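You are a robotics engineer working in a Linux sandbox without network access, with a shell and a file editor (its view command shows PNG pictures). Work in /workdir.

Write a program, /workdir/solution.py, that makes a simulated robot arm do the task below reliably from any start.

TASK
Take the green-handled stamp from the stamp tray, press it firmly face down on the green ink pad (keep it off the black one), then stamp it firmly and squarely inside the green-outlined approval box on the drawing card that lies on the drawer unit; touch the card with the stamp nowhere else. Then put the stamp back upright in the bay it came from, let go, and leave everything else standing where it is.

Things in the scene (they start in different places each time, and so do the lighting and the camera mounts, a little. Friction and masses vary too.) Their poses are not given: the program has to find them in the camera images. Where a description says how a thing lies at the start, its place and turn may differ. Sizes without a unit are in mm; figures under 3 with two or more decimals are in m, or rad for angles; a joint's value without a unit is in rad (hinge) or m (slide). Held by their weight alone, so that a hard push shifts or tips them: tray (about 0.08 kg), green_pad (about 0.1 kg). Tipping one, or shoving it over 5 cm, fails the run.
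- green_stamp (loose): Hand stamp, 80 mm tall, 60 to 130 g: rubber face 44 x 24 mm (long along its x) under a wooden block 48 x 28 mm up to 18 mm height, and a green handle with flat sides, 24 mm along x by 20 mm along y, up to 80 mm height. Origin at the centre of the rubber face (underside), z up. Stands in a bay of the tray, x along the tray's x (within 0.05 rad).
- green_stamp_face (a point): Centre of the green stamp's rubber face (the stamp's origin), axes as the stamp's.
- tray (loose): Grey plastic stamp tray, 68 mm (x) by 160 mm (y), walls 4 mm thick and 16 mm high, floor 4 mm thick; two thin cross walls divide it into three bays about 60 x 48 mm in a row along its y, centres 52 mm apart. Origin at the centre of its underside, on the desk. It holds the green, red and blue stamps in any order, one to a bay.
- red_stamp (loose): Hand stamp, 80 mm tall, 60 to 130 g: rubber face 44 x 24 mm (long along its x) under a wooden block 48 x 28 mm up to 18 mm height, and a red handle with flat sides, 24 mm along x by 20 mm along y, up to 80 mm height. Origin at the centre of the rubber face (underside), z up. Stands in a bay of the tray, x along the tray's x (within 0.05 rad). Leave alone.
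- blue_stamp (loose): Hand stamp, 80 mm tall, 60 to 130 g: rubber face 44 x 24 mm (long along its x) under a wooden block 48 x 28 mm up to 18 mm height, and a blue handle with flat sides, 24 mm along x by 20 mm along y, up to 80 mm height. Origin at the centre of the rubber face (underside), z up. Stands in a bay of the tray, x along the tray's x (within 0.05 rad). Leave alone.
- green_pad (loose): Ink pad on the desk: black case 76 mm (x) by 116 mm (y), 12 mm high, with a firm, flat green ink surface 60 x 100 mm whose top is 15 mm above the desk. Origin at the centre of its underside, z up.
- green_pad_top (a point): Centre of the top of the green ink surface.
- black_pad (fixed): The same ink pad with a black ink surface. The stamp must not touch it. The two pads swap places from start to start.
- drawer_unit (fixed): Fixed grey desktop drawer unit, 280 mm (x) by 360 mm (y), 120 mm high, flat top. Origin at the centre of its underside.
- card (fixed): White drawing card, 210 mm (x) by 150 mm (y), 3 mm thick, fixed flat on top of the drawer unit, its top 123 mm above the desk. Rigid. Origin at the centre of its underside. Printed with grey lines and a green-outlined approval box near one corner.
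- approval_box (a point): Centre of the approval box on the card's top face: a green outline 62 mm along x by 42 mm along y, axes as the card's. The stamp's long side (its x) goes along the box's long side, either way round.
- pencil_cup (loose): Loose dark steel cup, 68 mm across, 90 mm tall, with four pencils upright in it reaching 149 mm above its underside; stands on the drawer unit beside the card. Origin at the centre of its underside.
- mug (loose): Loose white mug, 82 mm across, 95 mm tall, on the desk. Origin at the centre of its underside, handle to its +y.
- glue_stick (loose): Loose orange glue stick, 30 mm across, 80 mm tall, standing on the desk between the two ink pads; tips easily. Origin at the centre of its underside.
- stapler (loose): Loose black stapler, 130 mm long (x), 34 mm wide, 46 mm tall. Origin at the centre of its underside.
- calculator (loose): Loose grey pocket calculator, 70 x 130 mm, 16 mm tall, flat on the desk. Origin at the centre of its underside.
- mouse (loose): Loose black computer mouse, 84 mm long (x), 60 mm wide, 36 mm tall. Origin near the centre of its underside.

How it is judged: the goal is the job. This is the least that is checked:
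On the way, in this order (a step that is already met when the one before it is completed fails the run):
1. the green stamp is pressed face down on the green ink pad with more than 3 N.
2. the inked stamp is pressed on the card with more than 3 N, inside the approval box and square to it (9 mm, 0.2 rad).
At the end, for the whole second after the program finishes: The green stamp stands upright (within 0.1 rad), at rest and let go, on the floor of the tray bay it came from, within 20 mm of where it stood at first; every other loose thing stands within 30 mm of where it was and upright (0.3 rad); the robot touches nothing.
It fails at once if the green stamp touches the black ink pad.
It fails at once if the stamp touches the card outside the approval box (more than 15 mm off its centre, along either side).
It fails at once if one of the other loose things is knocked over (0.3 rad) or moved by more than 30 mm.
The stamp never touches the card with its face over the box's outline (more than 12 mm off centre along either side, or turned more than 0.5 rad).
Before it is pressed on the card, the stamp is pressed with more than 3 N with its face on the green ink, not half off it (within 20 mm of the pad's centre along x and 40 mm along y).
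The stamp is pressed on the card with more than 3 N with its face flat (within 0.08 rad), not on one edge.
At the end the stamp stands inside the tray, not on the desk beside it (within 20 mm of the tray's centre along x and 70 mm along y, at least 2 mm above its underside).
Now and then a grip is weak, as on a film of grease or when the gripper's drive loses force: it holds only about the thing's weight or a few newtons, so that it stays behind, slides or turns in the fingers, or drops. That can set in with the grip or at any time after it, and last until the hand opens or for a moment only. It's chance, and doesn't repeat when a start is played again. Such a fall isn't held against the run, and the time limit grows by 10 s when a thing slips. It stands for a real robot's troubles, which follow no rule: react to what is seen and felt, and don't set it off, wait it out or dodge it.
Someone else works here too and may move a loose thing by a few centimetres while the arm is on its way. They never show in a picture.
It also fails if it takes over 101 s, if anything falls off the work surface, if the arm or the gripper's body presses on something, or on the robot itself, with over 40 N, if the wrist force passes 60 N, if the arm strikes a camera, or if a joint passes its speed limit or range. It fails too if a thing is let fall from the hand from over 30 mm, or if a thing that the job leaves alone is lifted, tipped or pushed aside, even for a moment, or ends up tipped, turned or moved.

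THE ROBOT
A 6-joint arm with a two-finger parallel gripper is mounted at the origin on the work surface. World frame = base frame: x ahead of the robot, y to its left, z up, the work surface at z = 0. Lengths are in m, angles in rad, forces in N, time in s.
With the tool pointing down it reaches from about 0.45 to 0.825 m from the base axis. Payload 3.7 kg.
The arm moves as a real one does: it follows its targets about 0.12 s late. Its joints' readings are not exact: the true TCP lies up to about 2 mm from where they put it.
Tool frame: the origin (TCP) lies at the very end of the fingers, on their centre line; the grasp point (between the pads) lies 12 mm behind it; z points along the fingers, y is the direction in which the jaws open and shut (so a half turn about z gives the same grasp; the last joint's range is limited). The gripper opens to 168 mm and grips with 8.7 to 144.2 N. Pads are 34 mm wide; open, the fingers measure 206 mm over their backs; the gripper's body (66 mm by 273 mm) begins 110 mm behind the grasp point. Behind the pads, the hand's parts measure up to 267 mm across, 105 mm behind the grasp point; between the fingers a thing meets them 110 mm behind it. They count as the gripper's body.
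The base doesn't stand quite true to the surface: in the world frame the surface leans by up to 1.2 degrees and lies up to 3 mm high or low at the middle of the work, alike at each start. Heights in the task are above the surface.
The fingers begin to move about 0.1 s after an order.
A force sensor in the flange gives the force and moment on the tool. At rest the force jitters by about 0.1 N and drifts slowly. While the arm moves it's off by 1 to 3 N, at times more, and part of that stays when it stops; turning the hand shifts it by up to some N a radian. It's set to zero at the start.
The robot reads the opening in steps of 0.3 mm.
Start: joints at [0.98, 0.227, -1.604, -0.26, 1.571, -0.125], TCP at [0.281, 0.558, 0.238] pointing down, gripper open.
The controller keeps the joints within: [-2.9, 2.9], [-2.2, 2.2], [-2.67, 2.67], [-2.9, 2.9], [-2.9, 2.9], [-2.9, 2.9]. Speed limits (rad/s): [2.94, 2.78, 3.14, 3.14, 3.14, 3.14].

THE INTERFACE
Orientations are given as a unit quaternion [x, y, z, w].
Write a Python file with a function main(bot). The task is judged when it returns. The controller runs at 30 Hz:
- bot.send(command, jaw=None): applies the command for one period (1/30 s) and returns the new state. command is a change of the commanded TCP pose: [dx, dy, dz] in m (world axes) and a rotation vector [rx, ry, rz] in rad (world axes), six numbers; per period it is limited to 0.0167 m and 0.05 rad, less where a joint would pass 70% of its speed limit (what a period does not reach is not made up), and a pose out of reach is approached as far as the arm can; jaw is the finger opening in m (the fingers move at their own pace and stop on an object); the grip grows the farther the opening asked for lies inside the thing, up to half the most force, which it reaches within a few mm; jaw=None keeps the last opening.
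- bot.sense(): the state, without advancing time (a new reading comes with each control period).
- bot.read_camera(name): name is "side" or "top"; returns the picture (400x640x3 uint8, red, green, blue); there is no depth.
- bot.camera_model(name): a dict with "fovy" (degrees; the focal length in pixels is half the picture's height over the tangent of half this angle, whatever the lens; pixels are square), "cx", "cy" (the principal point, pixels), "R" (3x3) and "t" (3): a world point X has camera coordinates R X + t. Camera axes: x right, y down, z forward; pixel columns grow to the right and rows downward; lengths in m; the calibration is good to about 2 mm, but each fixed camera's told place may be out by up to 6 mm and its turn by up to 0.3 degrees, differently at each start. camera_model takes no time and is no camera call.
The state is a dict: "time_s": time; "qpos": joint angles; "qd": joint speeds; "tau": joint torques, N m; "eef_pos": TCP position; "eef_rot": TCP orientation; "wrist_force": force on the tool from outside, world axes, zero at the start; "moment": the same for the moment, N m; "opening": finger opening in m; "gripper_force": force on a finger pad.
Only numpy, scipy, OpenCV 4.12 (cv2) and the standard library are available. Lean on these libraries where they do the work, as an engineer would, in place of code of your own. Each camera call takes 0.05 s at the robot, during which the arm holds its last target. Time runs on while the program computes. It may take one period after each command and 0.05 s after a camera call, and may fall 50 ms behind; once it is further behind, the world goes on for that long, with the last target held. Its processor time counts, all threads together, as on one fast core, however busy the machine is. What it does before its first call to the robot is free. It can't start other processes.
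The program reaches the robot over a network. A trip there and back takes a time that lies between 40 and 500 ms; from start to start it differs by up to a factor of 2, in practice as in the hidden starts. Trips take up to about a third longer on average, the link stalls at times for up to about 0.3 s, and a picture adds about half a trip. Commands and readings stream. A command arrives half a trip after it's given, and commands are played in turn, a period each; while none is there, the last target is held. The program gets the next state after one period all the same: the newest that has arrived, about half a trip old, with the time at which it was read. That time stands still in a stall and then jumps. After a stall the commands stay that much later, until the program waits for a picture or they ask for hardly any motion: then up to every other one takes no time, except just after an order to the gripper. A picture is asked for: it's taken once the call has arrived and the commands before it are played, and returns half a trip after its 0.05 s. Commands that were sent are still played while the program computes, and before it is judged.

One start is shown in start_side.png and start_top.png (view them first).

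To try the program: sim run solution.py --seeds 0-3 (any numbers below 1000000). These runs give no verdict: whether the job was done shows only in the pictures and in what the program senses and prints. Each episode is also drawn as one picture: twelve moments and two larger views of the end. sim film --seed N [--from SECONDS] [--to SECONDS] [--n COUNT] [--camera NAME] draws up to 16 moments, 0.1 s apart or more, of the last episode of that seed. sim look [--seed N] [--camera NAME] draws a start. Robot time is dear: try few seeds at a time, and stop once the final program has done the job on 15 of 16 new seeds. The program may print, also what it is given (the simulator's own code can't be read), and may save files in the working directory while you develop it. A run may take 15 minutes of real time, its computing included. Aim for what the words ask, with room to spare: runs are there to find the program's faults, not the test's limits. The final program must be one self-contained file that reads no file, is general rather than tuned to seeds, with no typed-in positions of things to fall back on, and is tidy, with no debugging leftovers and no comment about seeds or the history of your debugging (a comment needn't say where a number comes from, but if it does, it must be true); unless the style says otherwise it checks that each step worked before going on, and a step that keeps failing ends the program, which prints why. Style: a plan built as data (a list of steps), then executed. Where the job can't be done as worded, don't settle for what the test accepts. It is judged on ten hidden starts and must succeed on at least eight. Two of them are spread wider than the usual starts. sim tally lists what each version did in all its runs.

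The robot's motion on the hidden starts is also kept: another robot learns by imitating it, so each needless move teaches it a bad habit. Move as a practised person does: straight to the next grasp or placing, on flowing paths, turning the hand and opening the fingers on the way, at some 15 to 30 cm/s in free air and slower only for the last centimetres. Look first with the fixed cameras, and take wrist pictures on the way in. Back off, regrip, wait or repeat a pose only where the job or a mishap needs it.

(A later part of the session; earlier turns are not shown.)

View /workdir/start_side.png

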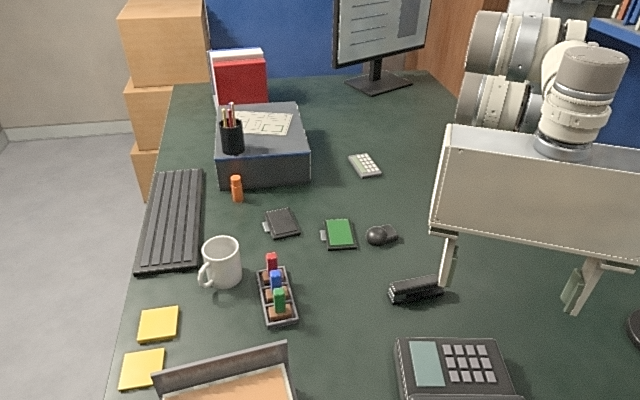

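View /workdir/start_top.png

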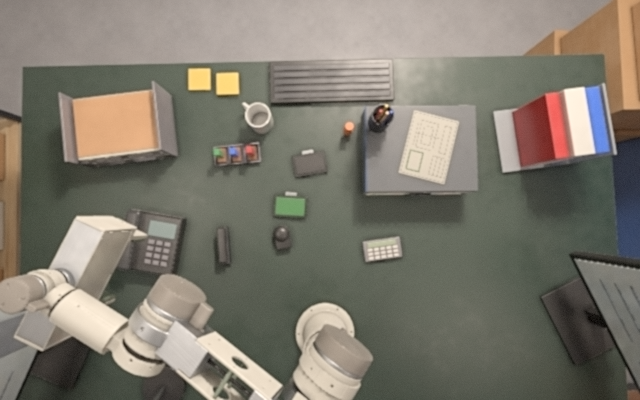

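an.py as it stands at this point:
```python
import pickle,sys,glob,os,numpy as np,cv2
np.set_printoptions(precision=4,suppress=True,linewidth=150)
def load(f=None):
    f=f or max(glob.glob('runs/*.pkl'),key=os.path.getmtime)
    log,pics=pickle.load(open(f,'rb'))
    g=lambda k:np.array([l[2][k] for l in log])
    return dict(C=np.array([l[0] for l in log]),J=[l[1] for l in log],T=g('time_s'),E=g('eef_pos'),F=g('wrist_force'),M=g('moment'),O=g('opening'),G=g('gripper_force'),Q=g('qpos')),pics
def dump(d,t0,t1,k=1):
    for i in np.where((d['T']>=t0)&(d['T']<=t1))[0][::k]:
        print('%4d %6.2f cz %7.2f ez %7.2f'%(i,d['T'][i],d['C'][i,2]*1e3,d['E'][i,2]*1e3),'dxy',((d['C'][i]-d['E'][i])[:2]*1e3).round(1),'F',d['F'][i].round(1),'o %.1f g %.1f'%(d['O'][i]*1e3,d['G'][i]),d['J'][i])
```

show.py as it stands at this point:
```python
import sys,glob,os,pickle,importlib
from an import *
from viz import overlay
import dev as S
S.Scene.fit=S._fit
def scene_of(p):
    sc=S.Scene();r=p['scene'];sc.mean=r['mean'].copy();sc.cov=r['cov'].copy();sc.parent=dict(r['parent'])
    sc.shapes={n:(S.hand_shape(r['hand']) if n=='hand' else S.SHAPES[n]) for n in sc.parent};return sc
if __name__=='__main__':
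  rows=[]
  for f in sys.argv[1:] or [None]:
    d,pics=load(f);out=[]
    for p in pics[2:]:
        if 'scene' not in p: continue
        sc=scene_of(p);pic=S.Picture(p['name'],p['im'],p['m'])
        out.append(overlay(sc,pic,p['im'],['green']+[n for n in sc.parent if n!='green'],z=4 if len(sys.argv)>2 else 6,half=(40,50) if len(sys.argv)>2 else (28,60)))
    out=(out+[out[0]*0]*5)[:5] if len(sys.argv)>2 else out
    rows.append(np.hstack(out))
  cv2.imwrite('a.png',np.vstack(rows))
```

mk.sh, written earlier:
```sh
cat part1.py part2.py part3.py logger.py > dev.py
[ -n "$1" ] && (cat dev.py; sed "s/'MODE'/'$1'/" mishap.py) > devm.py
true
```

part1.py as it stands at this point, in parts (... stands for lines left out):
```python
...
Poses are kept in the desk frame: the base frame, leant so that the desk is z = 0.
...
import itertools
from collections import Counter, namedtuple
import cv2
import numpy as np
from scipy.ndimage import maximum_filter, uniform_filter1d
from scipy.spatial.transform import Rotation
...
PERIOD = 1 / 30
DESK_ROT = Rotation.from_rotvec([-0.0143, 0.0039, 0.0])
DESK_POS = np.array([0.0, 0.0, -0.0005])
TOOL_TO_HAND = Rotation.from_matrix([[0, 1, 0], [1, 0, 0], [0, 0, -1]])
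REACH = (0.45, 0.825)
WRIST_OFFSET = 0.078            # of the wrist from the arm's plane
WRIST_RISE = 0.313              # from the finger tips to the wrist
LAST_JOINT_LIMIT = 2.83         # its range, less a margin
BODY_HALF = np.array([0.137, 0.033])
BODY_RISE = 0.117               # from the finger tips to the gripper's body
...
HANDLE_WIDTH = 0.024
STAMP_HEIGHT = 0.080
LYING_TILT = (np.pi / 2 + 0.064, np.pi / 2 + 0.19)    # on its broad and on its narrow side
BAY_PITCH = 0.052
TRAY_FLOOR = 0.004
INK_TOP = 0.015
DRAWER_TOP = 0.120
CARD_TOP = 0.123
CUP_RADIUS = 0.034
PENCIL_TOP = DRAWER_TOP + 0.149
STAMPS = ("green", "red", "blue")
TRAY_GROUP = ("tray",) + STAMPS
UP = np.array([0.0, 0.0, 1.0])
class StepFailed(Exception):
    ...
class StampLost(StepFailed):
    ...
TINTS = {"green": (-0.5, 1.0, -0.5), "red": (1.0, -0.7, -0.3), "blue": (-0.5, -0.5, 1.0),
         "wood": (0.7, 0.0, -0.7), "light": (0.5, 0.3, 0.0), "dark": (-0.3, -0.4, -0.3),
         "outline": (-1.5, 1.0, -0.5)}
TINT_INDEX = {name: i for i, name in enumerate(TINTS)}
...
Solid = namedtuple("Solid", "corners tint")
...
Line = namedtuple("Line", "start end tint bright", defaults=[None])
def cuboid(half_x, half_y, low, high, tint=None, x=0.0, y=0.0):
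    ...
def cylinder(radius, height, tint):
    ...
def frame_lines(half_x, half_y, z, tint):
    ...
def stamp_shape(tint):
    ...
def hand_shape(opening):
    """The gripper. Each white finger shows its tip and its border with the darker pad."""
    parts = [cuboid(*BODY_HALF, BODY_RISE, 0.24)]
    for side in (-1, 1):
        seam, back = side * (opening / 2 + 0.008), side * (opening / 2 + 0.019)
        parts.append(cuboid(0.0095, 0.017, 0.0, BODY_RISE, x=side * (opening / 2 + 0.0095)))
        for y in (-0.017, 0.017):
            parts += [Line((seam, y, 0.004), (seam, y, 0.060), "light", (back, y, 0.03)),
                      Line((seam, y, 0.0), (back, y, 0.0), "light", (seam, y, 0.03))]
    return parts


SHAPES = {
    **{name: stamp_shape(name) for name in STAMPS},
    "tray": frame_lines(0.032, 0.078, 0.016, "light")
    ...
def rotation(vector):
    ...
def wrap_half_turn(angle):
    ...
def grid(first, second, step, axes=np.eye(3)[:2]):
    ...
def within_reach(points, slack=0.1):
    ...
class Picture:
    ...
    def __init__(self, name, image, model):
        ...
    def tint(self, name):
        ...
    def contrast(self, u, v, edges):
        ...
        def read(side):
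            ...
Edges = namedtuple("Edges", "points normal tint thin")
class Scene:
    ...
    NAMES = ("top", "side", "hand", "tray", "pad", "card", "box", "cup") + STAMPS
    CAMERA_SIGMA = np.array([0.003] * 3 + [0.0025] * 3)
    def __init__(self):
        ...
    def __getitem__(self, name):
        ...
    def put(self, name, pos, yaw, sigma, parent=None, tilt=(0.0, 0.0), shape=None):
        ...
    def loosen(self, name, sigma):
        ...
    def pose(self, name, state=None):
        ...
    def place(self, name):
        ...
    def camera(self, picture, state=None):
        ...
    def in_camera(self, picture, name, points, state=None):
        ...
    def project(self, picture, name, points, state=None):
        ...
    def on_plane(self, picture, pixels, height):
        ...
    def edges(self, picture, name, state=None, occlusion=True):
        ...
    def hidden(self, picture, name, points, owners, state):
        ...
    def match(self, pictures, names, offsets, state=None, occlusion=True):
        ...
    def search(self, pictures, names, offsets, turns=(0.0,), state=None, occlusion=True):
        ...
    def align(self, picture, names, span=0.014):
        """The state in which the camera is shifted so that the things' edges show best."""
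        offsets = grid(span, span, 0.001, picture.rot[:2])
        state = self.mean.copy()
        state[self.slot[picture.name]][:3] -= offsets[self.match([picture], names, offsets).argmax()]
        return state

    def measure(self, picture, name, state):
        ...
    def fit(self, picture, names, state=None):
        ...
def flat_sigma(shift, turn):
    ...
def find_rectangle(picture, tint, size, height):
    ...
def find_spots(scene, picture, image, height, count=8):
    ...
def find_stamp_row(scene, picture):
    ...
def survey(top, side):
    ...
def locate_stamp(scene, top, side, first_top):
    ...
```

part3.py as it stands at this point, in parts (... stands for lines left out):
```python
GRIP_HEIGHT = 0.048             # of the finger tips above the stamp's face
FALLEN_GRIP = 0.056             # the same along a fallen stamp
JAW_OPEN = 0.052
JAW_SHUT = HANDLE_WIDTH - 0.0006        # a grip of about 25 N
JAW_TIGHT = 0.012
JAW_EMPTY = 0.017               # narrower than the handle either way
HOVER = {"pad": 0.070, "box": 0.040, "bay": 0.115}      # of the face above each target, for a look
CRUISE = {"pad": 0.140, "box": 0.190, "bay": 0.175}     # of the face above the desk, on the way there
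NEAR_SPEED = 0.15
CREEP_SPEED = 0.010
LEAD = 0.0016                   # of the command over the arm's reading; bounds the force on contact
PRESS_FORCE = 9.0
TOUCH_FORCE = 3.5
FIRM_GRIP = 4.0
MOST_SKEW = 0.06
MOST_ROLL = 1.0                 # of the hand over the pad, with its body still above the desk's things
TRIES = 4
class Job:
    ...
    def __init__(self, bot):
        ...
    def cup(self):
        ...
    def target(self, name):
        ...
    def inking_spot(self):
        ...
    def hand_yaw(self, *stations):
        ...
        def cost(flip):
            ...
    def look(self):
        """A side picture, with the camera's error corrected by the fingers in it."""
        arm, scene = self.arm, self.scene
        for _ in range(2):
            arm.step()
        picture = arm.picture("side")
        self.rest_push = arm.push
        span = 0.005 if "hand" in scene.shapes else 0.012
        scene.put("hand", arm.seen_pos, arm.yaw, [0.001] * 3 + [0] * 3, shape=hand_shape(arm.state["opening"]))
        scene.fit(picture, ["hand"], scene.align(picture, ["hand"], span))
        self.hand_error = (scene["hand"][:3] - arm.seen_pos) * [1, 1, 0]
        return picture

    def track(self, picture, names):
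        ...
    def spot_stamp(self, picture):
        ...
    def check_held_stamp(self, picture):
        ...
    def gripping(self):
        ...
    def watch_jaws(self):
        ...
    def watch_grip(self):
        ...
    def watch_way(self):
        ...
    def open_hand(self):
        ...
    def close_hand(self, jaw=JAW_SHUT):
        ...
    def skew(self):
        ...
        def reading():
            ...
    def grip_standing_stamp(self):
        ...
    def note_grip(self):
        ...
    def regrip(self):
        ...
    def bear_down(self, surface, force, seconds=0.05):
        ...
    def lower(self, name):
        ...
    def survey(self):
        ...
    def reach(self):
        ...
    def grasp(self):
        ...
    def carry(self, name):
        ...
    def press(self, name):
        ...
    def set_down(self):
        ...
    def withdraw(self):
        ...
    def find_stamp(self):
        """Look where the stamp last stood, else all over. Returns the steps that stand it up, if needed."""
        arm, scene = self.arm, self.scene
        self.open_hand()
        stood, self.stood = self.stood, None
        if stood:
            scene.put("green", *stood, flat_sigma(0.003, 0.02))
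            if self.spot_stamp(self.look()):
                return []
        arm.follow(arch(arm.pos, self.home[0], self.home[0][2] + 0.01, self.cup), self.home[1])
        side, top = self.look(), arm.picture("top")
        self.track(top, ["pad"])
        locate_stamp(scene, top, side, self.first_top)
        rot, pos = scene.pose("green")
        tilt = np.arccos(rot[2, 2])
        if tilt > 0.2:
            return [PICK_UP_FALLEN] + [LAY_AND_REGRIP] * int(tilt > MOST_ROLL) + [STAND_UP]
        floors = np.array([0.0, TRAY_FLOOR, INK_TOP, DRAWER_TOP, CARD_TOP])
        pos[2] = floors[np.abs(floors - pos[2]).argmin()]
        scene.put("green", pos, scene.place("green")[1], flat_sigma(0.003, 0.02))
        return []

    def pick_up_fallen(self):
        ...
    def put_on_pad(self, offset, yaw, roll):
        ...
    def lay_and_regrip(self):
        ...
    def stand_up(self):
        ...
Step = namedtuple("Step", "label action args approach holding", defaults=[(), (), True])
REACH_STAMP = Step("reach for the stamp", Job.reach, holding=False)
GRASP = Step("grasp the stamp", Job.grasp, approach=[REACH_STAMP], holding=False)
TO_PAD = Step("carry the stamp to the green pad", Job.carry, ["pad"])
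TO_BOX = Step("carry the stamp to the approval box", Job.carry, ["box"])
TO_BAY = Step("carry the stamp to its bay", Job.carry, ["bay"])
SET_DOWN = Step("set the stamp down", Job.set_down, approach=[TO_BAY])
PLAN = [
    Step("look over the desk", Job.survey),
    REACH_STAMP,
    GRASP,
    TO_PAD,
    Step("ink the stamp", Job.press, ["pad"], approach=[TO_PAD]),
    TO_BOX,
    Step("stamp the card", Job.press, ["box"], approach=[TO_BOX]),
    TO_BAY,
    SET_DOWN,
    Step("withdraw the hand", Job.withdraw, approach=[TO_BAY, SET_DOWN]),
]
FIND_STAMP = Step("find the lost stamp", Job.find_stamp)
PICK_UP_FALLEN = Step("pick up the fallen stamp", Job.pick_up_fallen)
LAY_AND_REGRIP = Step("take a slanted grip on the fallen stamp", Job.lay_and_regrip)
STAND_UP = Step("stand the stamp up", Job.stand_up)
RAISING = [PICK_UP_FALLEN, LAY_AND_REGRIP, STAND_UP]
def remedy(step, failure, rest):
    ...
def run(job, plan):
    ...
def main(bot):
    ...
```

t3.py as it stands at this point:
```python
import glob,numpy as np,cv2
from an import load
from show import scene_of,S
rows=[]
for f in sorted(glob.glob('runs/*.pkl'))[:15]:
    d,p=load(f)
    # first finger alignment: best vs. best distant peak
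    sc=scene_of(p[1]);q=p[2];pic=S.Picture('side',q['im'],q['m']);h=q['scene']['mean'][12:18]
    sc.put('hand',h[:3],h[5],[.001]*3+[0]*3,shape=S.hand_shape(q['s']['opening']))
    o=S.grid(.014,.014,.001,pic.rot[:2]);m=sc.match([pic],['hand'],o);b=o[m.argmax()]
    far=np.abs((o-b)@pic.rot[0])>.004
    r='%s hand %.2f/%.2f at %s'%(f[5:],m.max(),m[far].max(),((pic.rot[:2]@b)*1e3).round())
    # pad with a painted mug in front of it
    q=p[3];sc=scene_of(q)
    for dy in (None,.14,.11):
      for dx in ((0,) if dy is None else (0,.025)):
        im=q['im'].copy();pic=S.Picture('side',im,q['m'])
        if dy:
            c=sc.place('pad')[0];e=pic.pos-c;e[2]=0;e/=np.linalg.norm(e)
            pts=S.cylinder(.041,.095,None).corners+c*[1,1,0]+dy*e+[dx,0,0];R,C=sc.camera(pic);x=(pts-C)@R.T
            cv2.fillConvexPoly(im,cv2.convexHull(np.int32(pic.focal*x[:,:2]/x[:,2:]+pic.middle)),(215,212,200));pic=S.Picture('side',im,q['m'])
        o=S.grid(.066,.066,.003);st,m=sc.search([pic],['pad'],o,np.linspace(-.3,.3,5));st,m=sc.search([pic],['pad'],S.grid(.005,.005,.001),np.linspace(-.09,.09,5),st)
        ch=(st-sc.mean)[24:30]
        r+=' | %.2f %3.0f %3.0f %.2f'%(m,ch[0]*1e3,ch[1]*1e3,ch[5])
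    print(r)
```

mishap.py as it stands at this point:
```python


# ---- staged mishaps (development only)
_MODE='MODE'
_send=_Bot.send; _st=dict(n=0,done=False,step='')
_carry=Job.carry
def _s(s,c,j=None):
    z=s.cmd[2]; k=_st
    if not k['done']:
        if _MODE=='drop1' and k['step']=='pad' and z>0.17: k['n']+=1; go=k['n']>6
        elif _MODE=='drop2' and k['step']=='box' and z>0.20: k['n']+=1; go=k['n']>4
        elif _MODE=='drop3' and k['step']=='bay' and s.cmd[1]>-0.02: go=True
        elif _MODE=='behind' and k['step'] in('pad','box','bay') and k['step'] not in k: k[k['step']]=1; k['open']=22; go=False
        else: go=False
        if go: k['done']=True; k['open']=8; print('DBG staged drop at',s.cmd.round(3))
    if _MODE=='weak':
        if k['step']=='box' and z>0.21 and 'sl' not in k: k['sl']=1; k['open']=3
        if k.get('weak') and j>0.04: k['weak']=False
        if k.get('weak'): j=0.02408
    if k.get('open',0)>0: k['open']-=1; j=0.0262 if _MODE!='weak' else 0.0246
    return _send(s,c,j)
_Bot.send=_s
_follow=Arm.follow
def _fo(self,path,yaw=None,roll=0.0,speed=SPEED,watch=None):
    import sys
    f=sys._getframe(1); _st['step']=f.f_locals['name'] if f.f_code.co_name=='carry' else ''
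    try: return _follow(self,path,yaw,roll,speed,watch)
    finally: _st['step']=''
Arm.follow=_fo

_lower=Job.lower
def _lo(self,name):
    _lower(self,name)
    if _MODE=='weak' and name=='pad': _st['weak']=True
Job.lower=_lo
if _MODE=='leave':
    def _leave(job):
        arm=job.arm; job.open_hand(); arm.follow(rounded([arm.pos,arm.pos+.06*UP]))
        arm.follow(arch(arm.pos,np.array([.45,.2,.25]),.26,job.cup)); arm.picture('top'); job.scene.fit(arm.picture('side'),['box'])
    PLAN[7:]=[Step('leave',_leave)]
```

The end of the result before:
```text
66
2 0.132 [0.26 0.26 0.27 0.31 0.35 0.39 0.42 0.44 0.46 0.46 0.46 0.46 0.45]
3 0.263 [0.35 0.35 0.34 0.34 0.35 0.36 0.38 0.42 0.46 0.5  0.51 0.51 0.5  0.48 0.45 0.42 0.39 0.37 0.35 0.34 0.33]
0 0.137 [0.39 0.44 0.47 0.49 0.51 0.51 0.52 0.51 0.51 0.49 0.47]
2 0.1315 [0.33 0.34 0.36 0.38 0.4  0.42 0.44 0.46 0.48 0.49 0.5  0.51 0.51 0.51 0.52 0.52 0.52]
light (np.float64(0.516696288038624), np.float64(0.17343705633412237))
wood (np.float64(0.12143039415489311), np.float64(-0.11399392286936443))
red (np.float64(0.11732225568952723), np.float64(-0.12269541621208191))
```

```bash
cd /workdir; python3 - <<'E'
def rep(a,b):
    global s
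    assert a in s,a
    s=s.replace(a,b)
s=open('part1.py').read()
rep('"""The gripper. Each white finger shows its tip and its border with the darker pad."""','"""The gripper: its pale body, and each white finger\'s tip and border with the darker pad."""')
rep("cuboid(*BODY_HALF, BODY_RISE, 0.24)",'cuboid(*BODY_HALF, 0.130, 0.2625, "light")')
open('part1.py','w').write(s)
s=open('part3.py').read()
rep('''        span = 0.005 if "hand" in scene.shapes else 0.012
        scene.put("hand", arm.seen_pos, arm.yaw, [0.001] * 3 + [0] * 3, shape=hand_shape(arm.state["opening"]))
        scene.fit(picture, ["hand"], scene.align(picture, ["hand"], span))
''','''        yaw, pitch, roll = arm.seen_rot.as_euler("ZYX")
        span = 0.006 if "hand" in scene.shapes else 0.012
        scene.put("hand", arm.seen_pos, yaw, [0.001] * 3 + [0.002] * 3, tilt=(roll, pitch),
                  shape=hand_shape(arm.state["opening"]))
        scene.fit(picture, ["hand"], scene.align(picture, ["hand"], span))
''')
rep("corrected by the fingers in it","corrected by the gripper in it")
open('part3.py','w').write(s)
E
sh mk.sh; cat > replay.py <<'E'
import glob,numpy as np,cv2,io,contextlib
from an import load
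from show import S
class Bot:
    def __init__(s,p): s.p=p;s.k=-1
    def sense(s): return s.p[max(s.k,0)]['s']
    def send(s,c,j=None): return s.sense()
    def read_camera(s,n): s.k+=1;return s.p[s.k]['im']
    def camera_model(s,n): return s.p[s.k]['m']
G={'bottom':[],'top':[],'tip':[]};R=[]
for f in sorted(glob.glob('runs/*.pkl')):
    d,p=load(f)
    if len(p)>8: continue
    j=S.Job(Bot(p));r=f[5:]
    with contextlib.redirect_stdout(io.StringIO()):
        j.survey();sc=j.scene;box0=sc.place('box')[0];g0=sc.place('green')[0]
        old=S.Scene();old.mean=p[1]['scene']['mean']
        for k in (2,3,4):
            pre=S.Scene();pre.__dict__.update({a:(b.copy() if hasattr(b,'copy') else b) for a,b in sc.__dict__.items()})
            pic=j.look()
            o=S.grid(.012,.012,.001,pic.rot[:2]);m=sc.match([pic],['hand'],o);b=o[m.argmax()];far=np.linalg.norm(o-b,axis=1)>.005
            r+=' | h %.2f/%.2f'%(m.max(),m[far].max())
            e=sc.edges(pic,'hand');px=sc.project(pic,'hand',e.points);st=np.arange(-2,2.01,.125)[:,None]
            c=pic.contrast(px[:,0]+st*e.normal[:,0],px[:,1]+st*e.normal[:,1],e);g=st[c.argmax(0),0];ok=(c.max(0)>10)&(abs(g)<2)&(abs(e.normal[:,1])>.8)
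            for n,z in(('bottom',.13),('top',.2625),('tip',0)): G[n]+=list(g[ok&(abs(e.points[:,2]-z)<1e-4)])
            if k==2:
                j.track(pic,S.TRAY_GROUP);gp=sc.place('green')[0]
                i=np.argmax(d['G']>5);tcp=S.DESK_ROT.inv().apply(d['E'][i]-S.DESK_POS)
                r+=' grasp %s'%((gp-j.hand_error-tcp)[:2]*1e3).round(1);rel=heading=S.heading(-sc.place('hand')[1]).apply(gp-j.hand_error-tcp)
                sc.put('green',(0,rel[1],-(tcp[2]-.004)),0,[.0003,.0015,.001,0,0,0],parent='hand')
            else:
                o=S.grid(.008,.008,.0005,pic.rot[:2]);m=sc.match([pic],['green'],o);b=(pic.rot[:2]@o[m.argmax()])*1e3
                r+=' stamp %.2f %s'%(m.max(),b.round(1));R.append(b);j.check_held_stamp(pic)
                if k==3: j.track(pic,['pad'])
                else: sc.fit(pic,['card','box'])
        oldb=__import__('show').scene_of(p[4]);r+=' box new-old %s'%(((sc.place('box')[0]-sc.place('green')[0])-(oldb.place('box')[0]-oldb.place('green')[0]))[:2]*1e3).round(1)
    print(r)
print({k:(np.median(v),len(v)) for k,v in G.items()},np.mean(R,0),np.std(R,0))
E
OMP_NUM_THREADS=1 python3 replay.py
```

```text
r214560847.pkl | h 0.73/0.49 grasp [-0.4  0.2] | h 0.72/0.52 stamp 0.51 [0.5 0.5] | h 0.54/0.44 stamp 0.50 [2.  0.5] box new-old [0.  0.1]
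r214783986.pkl | h 0.66/0.51 grasp [-0.8 -1.1] | h 0.72/0.62 stamp 0.52 [0.  0.5] | h 0.51/0.41 stamp 0.50 [1.5 0.5] box new-old [-0.2 -0.1]
r214785105.pkl | h 0.65/0.34 grasp [-0.6  0.2] | h 0.70/0.54 stamp 0.48 [ 1.  -0.5] | h 0.46/0.33 stamp 0.38 [-0.5  1. ] box new-old [0.9 0.1]
r214785351.pkl | h 0.70/0.50 grasp [-0.1  0.1] | h 0.66/0.45 stamp 0.50 [0. 0.] | h 0.48/0.39 stamp 0.50 [-0.   0.5] box new-old [-0.1 -0.3]
r214785407.pkl | h 0.59/0.40 grasp [-0.2  1.1] | h 0.48/0.34 stamp 0.39 [ 2.  -1.5] | h 0.46/0.37 stamp 0.36 [ 1. -0.] box new-old [ 0.4 -0.7]
r214801078.pkl | h 0.62/0.43 grasp [-0.  -1.3] | h 0.55/0.39 stamp 0.44 [0.5 1.5] | h 0.42/0.37 stamp 0.42 [ 1.  -0.5] box new-old [-0. -0.]
r214801125.pkl | h 0.76/0.54 grasp [-0.3  0.1] | h 0.72/0.54 stamp 0.49 [0.5 1. ] | h 0.71/0.54 stamp 0.49 [0.5 0.5] box new-old [-0.  -0.6]
r215399262.pkl | h 0.71/0.44 grasp [-0.7 -1.3] | h 0.69/0.61 stamp 0.49 [0. 1.] | h 0.53/0.50 stamp 0.49 [1.  0.5] box new-old [-0.2  0.1]
r215399330.pkl | h 0.62/0.40 grasp [-0.5 -0.2] | h 0.35/0.33 stamp 0.36 [1. 0.] | h 0.56/0.44 stamp 0.35 [-0.5 -0. ] box new-old [-0.1 -0.7]
r215399670.pkl | h 0.75/0.52 grasp [-1.3 -0.5] | h 0.72/0.50 stamp 0.52 [0.5 0.5] | h 0.59/0.46 stamp 0.51 [1. 1.] box new-old [0.  0.6]
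r215400791.pkl | h 0.51/0.30 grasp [-0.2 -0.7] | h 0.52/0.43 stamp 0.39 [ 1. -1.] | h 0.53/0.44 stamp 0.34 [ 0.5 -1. ] box new-old [-0.3  1. ]
r215412201.pkl | h 0.39/0.24 grasp [1.2 1.8] | h 0.41/0.25 stamp 0.36 [0.5 0.5] | h 0.51/0.40 stamp 0.42 [ 2.  -0.5] box new-old [0.4 0.2]
r215414066.pkl | h 0.59/0.33 grasp [ 0.8 -1.6] | h 0.69/0.52 stamp 0.49 [0.5 0.5] | h 0.31/0.23 stamp 0.51 [0.  0.5] box new-old [-0.5  0.2]
r215414309.pkl | h 0.68/0.43 grasp [-0.4  0.2] | h 0.68/0.51 stamp 0.48 [0.5 1. ] | h 0.52/0.42 stamp 0.50 [1. 1.] box new-old [-0.3 -0.3]
r215414886.pkl | h 0.55/0.33 grasp [-0.6 -0.5] | h 0.69/0.49 stamp 0.45 [1.5 1.5] | h 0.61/0.45 stamp 0.47 [-0.5  2. ] box new-old [0.1 0.9]
r216145607.pkl | h 0.37/0.29 grasp [-0.1  0.4] | h 0.24/0.22 stamp 0.36 [ 0.5 -0.5] | h 0.40/0.28 stamp 0.33 [ 1.5 -0.5] box new-old [-0.3 -0.3]
r216146367.pkl | h 0.59/0.40 grasp [-0.5 -0.9] | h 0.41/0.24 stamp 0.35 [ 1. -1.] | h 0.33/0.29 stamp 0.31 [ 0.5 -1. ] box new-old [-0.2  0.1]
r216146810.pkl | h 0.75/0.51 grasp [-0.5 -0.6] | h 0.66/0.48 stamp 0.48 [ 0.5 -0.5] | h 0.41/0.36 stamp 0.49 [0.5 0.5] box new-old [0.2 0.3]
r216147345.pkl | h 0.47/0.24 grasp [ 8.2 -5. ] | h 0.57/0.38 stamp 0.38 [0.5 0. ] | h 0.50/0.38 stamp 0.38 [1.5 0.5] box new-old [6.2 1. ]
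r216160003.pkl | h 0.35/0.25 grasp [-1.  -1.9] | h 0.35/0.24 stamp 0.36 [0. 0.] | h 0.42/0.37 stamp 0.36 [1.5 0. ] box new-old [-0.1  0.6]
{'bottom': (np.float64(-0.125), 576), 'top': (np.float64(0.0), 451), 'tip': (np.float64(0.0), 153)} [0.7   0.225] [0.65   0.7661]
```

```bash
cd /workdir; python3 - <<'E'
def rep(a,b):
    global s
    assert a in s,a
    s=s.replace(a,b)
s=open('part1.py').read()
rep('''        state[self.slot[picture.name]][:3] -= offsets[self.match([picture], names, offsets).argmax()]
''','''        match = self.match([picture], names, offsets) - 0.05 * np.sum((offsets / span) ** 2, axis=1)
        state[self.slot[picture.name]][:3] -= offsets[match.argmax()]
''')
rep("so that the things' edges show best.","so that the things' edges show best; small shifts first.")
open('part1.py','w').write(s)
s=open('part3.py').read()
rep('''scene.align(picture, ["hand"], span))''','''scene.align(picture, ["hand", "green"] if scene.parent["green"] == "hand" else ["hand"], span))''')
rep('''        scene.fit(picture, ["hand"], scene.align(picture, ["hand", "green"] if scene.parent["green"] == "hand" else ["hand"], span))''','''        carried = ["green"] if scene.parent["green"] == "hand" else []
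        scene.fit(picture, ["hand"], scene.align(picture, ["hand"] + carried, span))''')
rep('''        arm.follow(arch(arm.pos, self.home[0]''','''        scene.put("green", -UP, 0, np.zeros(6))     # out of sight until it is found
        arm.follow(arch(arm.pos, self.home[0]''')
open('part3.py','w').write(s)
s=open('mishap.py').read()
rep("k['open']=3","k['open']=2")
rep("else 0.0246","else 0.0243")
open('mishap.py','w').write(s)
E
sh mk.sh; OMP_NUM_THREADS=1 python3 replay.py | tail -4; for x in "weak 0" "drop2 4" "drop3 8"; do set -- $x; sh mk.sh $1; sim run devm.py --seeds $2 | grep -v guess; done
```

```text
r216146810.pkl | h 0.75/0.51 grasp [-0.5 -0.6] | h 0.66/0.48 stamp 0.48 [ 0.5 -0.5] | h 0.41/0.35 stamp 0.49 [ 0.5 -0. ] box new-old [0.1 0.2]
r216147345.pkl | h 0.47/0.24 grasp [ 8.2 -5. ] | h 0.57/0.38 stamp 0.38 [0. 0.] | h 0.50/0.38 stamp 0.38 [2.  0.5] box new-old [6.3 1. ]
r216160003.pkl | h 0.35/0.25 grasp [-1.  -1.9] | h 0.35/0.24 stamp 0.36 [0. 0.] | h 0.42/0.37 stamp 0.36 [1.5 0. ] box new-old [-0.1  0.5]
{'bottom': (np.float64(-0.125), 576), 'top': (np.float64(0.0), 451), 'tip': (np.float64(0.0), 153)} [0.6875 0.2375] [0.7043 0.7745]
seed 0: ran (28.08 s, 0.35 s of it while the program computed)
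  peaks (forces smoothed over 0.04 s; joint_speed as a share of its limit): {'wrist_N': 14.58, 'joint_speed': 0.33}
  printed:
    DBG > look over the desk 0.0
    DBG > reach for the stamp 0.5
    DBG tray match 0.53 [0. 0. 0. 0. 0. 0.] [ 0.0003 -0.0003 -0.    ]
    DBG > grasp the stamp 2.9917
    DBG grip 12.0 0.024069
    DBG > carry the stamp to the green pad 4.4833
    DBG held 0.48 0.001 0.48 [-0.0001 -0.0003 -0.049   0.      0.      0.    ]
    DBG pad match 0.54 [0. 0. 0. 0. 0. 0.] [0.0001 0.0003 0.    ]
    DBG > ink the stamp 7.0083
    The stamp has shifted in the fingers; taking a fresh grip.
    DBG grip 20.8 0.024069
    DBG end [-5.5 -0.1 13.5] 14.1 -0.06 t 11.475
    DBG > carry the stamp to the approval box 11.475
    The stamp has slid 27 mm in the fingers.
    DBG held 0.48 0.027 0.04 [-0.      0.0008 -0.0757  0.      0.      0.    ]
    DBG > stamp the card 14.675
    DBG end [-9.8 -0.4  9.7] 10.6 -1.94 t 17.9667
    The stamp has shifted in the fingers; taking a fresh grip.
    DBG grip 11.9 0.024069
    DBG > carry the stamp to its bay 19.4417
    DBG held 0.32 0.001 0.32 [-0.0001 -0.0002 -0.0488  0.      0.      0.    ]
    DBG tray match 0.58 [0.    0.001 0.    0.    0.    0.   ] [-0.     -0.0005  0.    ]
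    DBG > set the stamp down 23.2333
    DBG end [-3.6 -0.9  8.1] 8.4 -0.04 t 25.125
    DBG > withdraw the hand 25.4583
    DBG spot 0.49 [0.001 0.004 0.    0.    0.    0.   ]
    The card is stamped and the stamp is back in its bay.
    /workdir/runs/r216323169.pkl
seed 0 drawn, picture: /workdir/pics/film_34_0.png
1 run
seed 4: ran (31.22 s, 0.6 s of it while the program computed)
  peaks (forces smoothed over 0.04 s; joint_speed as a share of its limit): {'wrist_N': 30.18, 'joint_speed': 0.3}
  printed:
    DBG > look over the desk 0.0
    DBG > reach for the stamp 0.4333
    DBG tray match 0.47 [0. 0. 0. 0. 0. 0.] [-0.0003 -0.0006 -0.    ]
    DBG > grasp the stamp 3.2083
    DBG grip 16.0 0.024408
    DBG > carry the stamp to the green pad 4.825
    DBG held 0.37 0.0 0.37 [-0.0001 -0.0004 -0.0484  0.      0.      0.    ]
    DBG pad match 0.54 [ 0.    -0.001  0.     0.     0.     0.045] [ 0.0001 -0.0004  0.    ]
    DBG > ink the stamp 7.7
    DBG end [-0.9 -0.4 11.2] 12.3 0.0 t 9.6667
    DBG > carry the stamp to the approval box 9.6667
    DBG staged drop at [ 0.576 -0.074  0.224]
    Could not carry the stamp to the approval box: the stamp is not between the fingers.
    DBG > find the lost stamp 11.4667
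    DBG spot 0.05 [0.01 0.02 0.   0.   0.   0.  ]
    DBG pad match 0.46 [0.013 0.033 0.    0.    0.    0.045] [-0.0005  0.0002  0.    ]
    DBG > pick up the fallen stamp 16.425
    Could not pick up the fallen stamp: something is in the way.
    DBG > find the lost stamp 21.775
    Could not find the lost stamp: the fingers do not open.
    DBG > find the lost stamp 23.775
    Could not find the lost stamp: the fingers do not open.
    DBG > find the lost stamp 25.775
    Could not find the lost stamp: the fingers do not open.
    DBG > find the lost stamp 27.775
    Could not find the lost stamp: the fingers do not open.
    Giving up after 4 tries.
    /workdir/runs/r216343193.pkl
seed 4 drawn, picture: /workdir/pics/film_35_4.png
1 run
seed 8: ran (24.92 s, 1.43 s of it while the program computed)
  peaks (forces smoothed over 0.04 s; joint_speed as a share of its limit): {'wrist_N': 12.64, 'joint_speed': 0.41}; upsets: ['green_pad was moved 16 mm at 6.5 s']
  printed:
    DBG > look over the desk 0.0
    DBG > reach for the stamp 0.4
    DBG tray match 0.43 [0.    0.001 0.    0.    0.    0.   ] [-0.     -0.0008  0.    ]
    DBG > grasp the stamp 2.9167
    DBG grip 13.1 0.024069
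    DBG > carry the stamp to the green pad 4.3583
    DBG held 0.35 0.0 0.35 [-0.     -0.0002 -0.049   0.      0.      0.    ]
    DBG pad match 0.53 [0.009 0.012 0.    0.    0.    0.   ] [-0.0002 -0.0002 -0.    ]
    DBG > ink the stamp 7.125
    DBG end [ 1.5 -0.3  9.6] 10.6 0.06 t 9.1917
    DBG > carry the stamp to the approval box 9.1917
    DBG held 0.28 0.0 0.28 [-0.     -0.0002 -0.0488  0.      0.      0.    ]
    DBG > stamp the card 12.3417
    DBG end [-1.2  2.3  9.7] 9.9 -0.36 t 14.175
    DBG > carry the stamp to its bay 14.175
    DBG staged drop at [ 0.473 -0.015  0.222]
    Could not carry the stamp to its bay: the stamp is not between the fingers.
    DBG > find the lost stamp 16.6417
    DBG spot 0.0 [-0.02 -0.02  0.    0.    0.    0.  ]
    DBG pad match 0.44 [-0.003  0.     0.     0.     0.     0.   ] [-0.0001  0.0006 -0.    ]
    Could not find the lost stamp: cannot see the stamp anywhere.
    DBG > find the lost stamp 20.075
    DBG pad match 0.45 [-0.002  0.     0.     0.     0.     0.   ] [-0.0002  0.0003 -0.    ]
    Could not find the lost stamp: cannot see the stamp anywhere.
    DBG > find the lost stamp 21.125
    DBG pad match 0.44 [-0.002  0.     0.     0.     0.     0.   ] [-0.0003  0.0005  0.    ]
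    Could not find the lost stamp: cannot see the stamp anywhere.
    DBG > find the lost stamp 22.1667
    DBG pad match 0.44 [-0.002  0.     0.     0.     0.     0.   ] [-0.0002  0.0004  0.    ]
    Could not find the lost stamp: cannot see the stamp anywhere.
    Giving up after 4 tries.
    /workdir/runs/r216360106.pkl
seed 8 drawn, picture: /workdir/pics/film_36_8.png
1 run
```

View /workdir/pics/film_35_4.png

View /workdir/pics/film_36_8.png

```bash
cd /workdir; python3 -c "
from an import *
d,p=load('runs/r216343193.pkl'); dump(d,20.6,22.2,3); print(p[-2]['scene']['mean'][48:54],p[-3]['scene']['mean'][48:54])
import cv2
q=[x for x in p if x['name']=='top'][-1];r=[x for x in p if x['name']=='side'][-2]
d,p2=load('runs/r216360106.pkl')
Z=lambda im,x,y:cv2.resize(im[y:y+110,x:x+140,::-1],None,fx=6,fy=6,interpolation=cv2.INTER_CUBIC)
cv2.imwrite('a.png',np.vstack([np.hstack([Z(q['im'],270,100),Z(r['im'],210,140)]),np.hstack([Z(p2[-1]['im'],230,150),Z(p2[-2]['im'],290,170)])]))"
```

View /workdir/a.png

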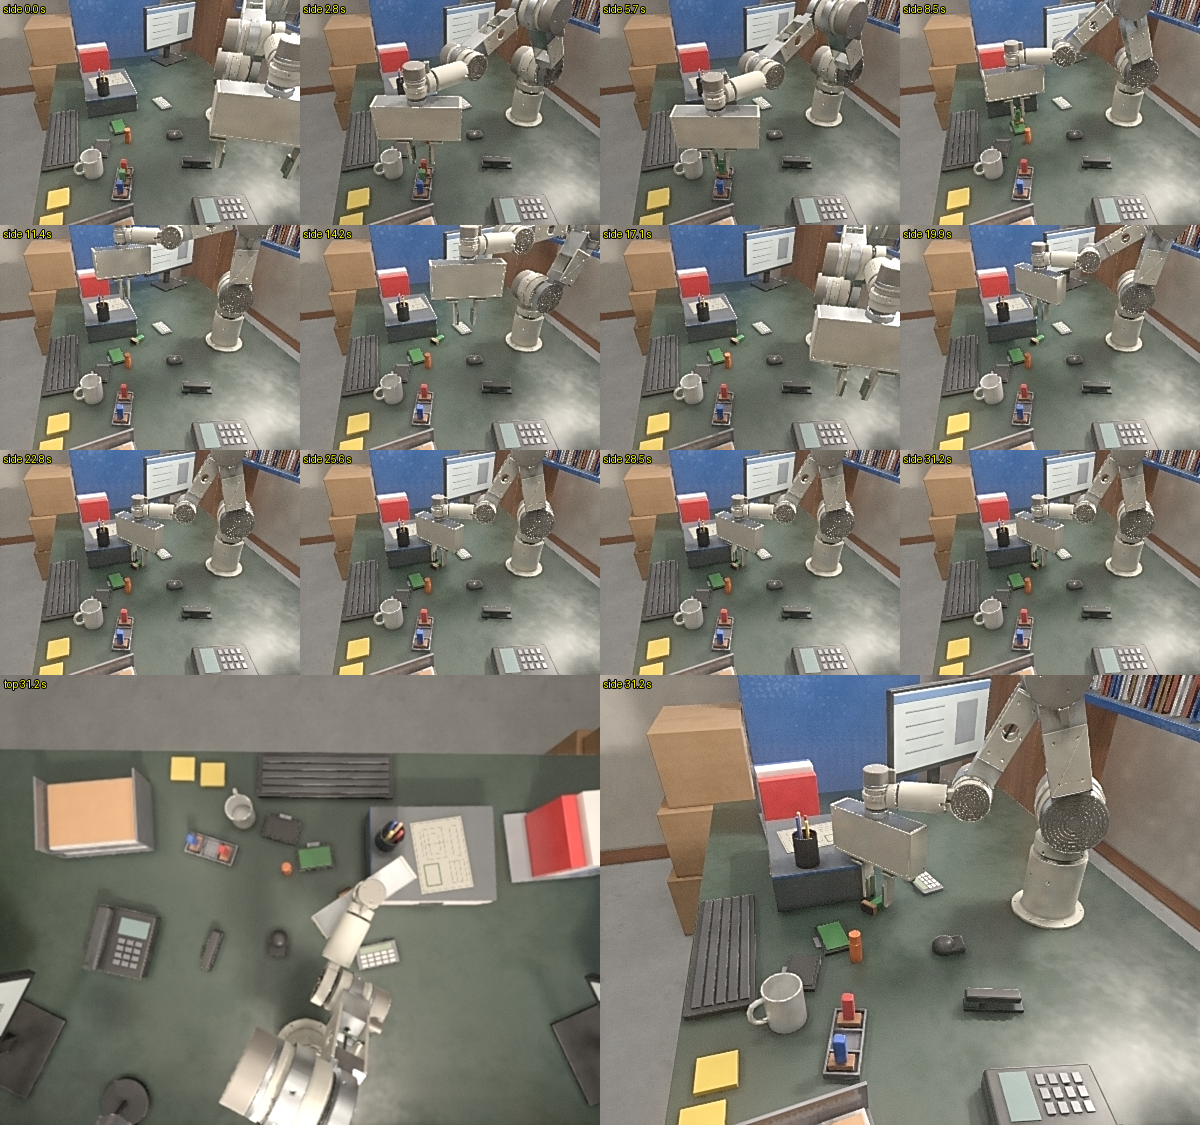

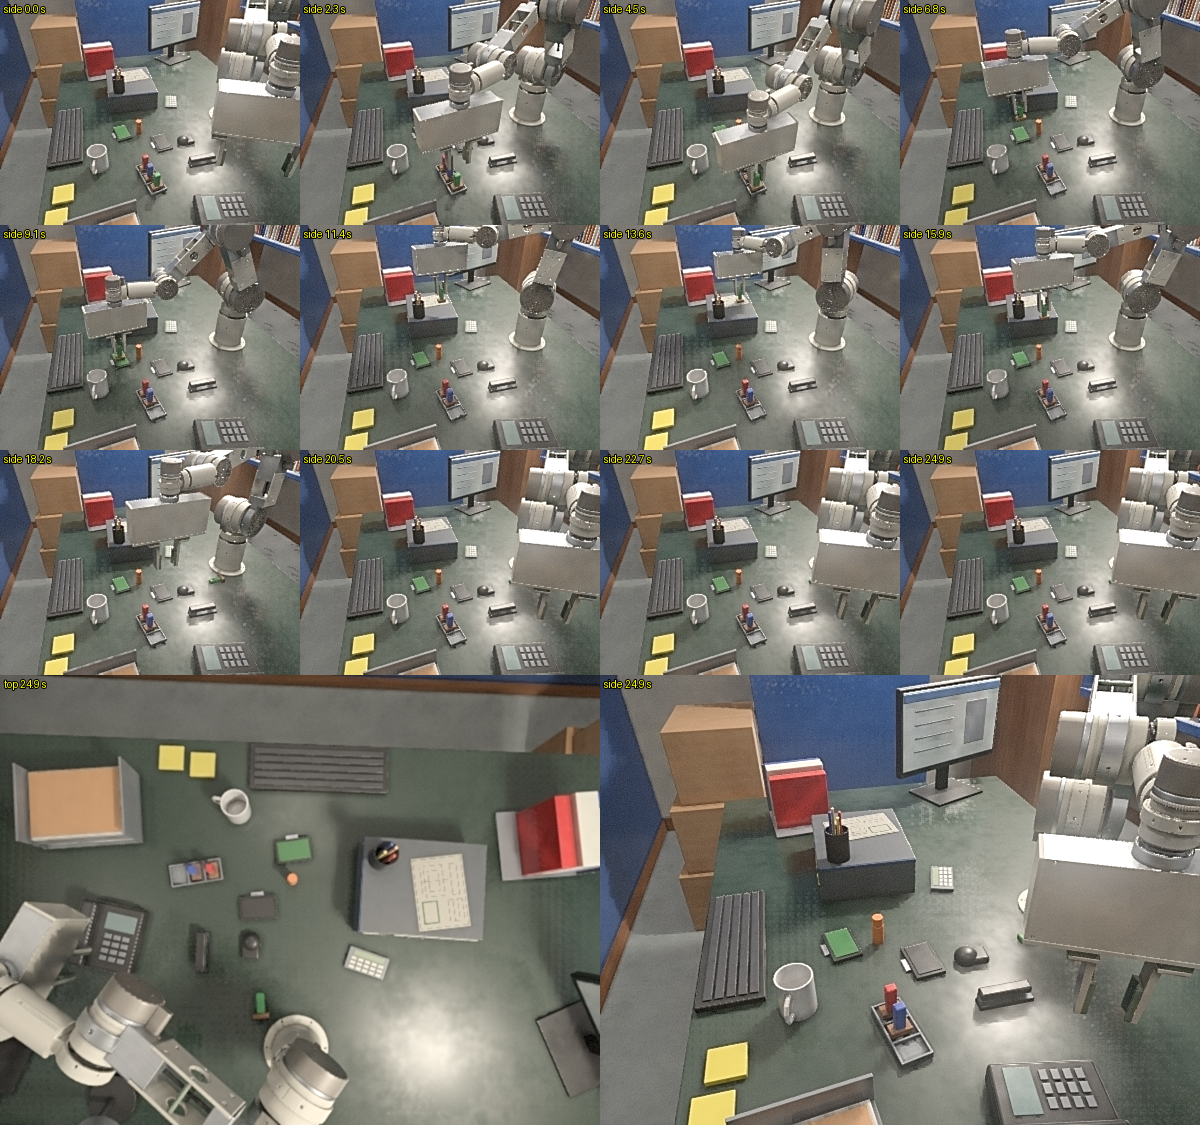

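```text
 537  20.61 cz  103.70 ez  107.82 dxy [-0.1 -0.5] F [-7.2 10.3  6.7] o 51.9 g 4.4 0.052
 540  20.71 cz   97.80 ez  107.82 dxy [-0.  -0.5] F [-8.2 10.6  6.6] o 51.9 g 4.7 0.052
 543  20.81 cz   89.98 ez  107.21 dxy [-0.5 -0.3] F [-8.4 12.8  9.5] o 51.9 g 5.8 0.052
 546  20.91 cz   81.98 ez  104.34 dxy [-1.9 -0.4] F [-4.8 13.5 12.9] o 51.9 g 6.2 0.052
 549  21.01 cz   73.98 ez   98.11 dxy [-2.9 -0.5] F [-1.5 13.4 11.9] o 51.9 g 5.8 0.052
 552  21.11 cz   65.98 ez   89.74 dxy [-2.7 -0.8] F [-0.5 11.7 10.1] o 51.9 g 5.0 0.052
 555  21.21 cz   57.98 ez   81.23 dxy [-2.5 -1. ] F [-0.4 11.2  9.5] o 51.9 g 4.9 0.052
 558  21.31 cz   49.98 ez   73.31 dxy [-2.5 -1.2] F [-0.3 14.2 12.3] o 51.9 g 6.1 0.052
 561  21.41 cz   41.99 ez   66.12 dxy [-3.  -1.3] F [-1.4 17.2 15.6] o 51.9 g 7.8 0.052
 564  21.51 cz   33.99 ez   58.39 dxy [-3.3 -1.5] F [-2.1 19.  16. ] o 51.9 g 8.1 0.052
 567  21.61 cz   26.39 ez   50.44 dxy [-3.6 -1.6] F [-1.7 19.2 17.8] o 51.9 g 9.1 0.052
 570  21.71 cz   21.99 ez   42.59 dxy [-3.9 -1.8] F [-1.5 21.7 20.7] o 51.9 g 10.2 0.052
 573  21.81 cz   21.05 ez   34.76 dxy [-4.1 -1.9] F [-1.3 23.3 22.1] o 51.9 g 10.9 0.052
 576  21.91 cz   21.05 ez   27.71 dxy [-3.5 -2.1] F [ 0.9 18.7 17. ] o 51.9 g 8.8 0.052
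 579  22.01 cz   21.05 ez   23.68 dxy [-2.6 -2.3] F [ 2.  17.1 13.6] o 51.9 g 7.4 0.052
 582  22.11 cz   21.05 ez   23.29 dxy [-2.6 -2.2] F [-1.2 18.5 14.3] o 51.9 g 8.4 0.052
[ 0.5015 -0.1054  0.0189  1.7088 -0.0176  5.3673] [ 0.  0. -1.  0.  0.  0.]
```

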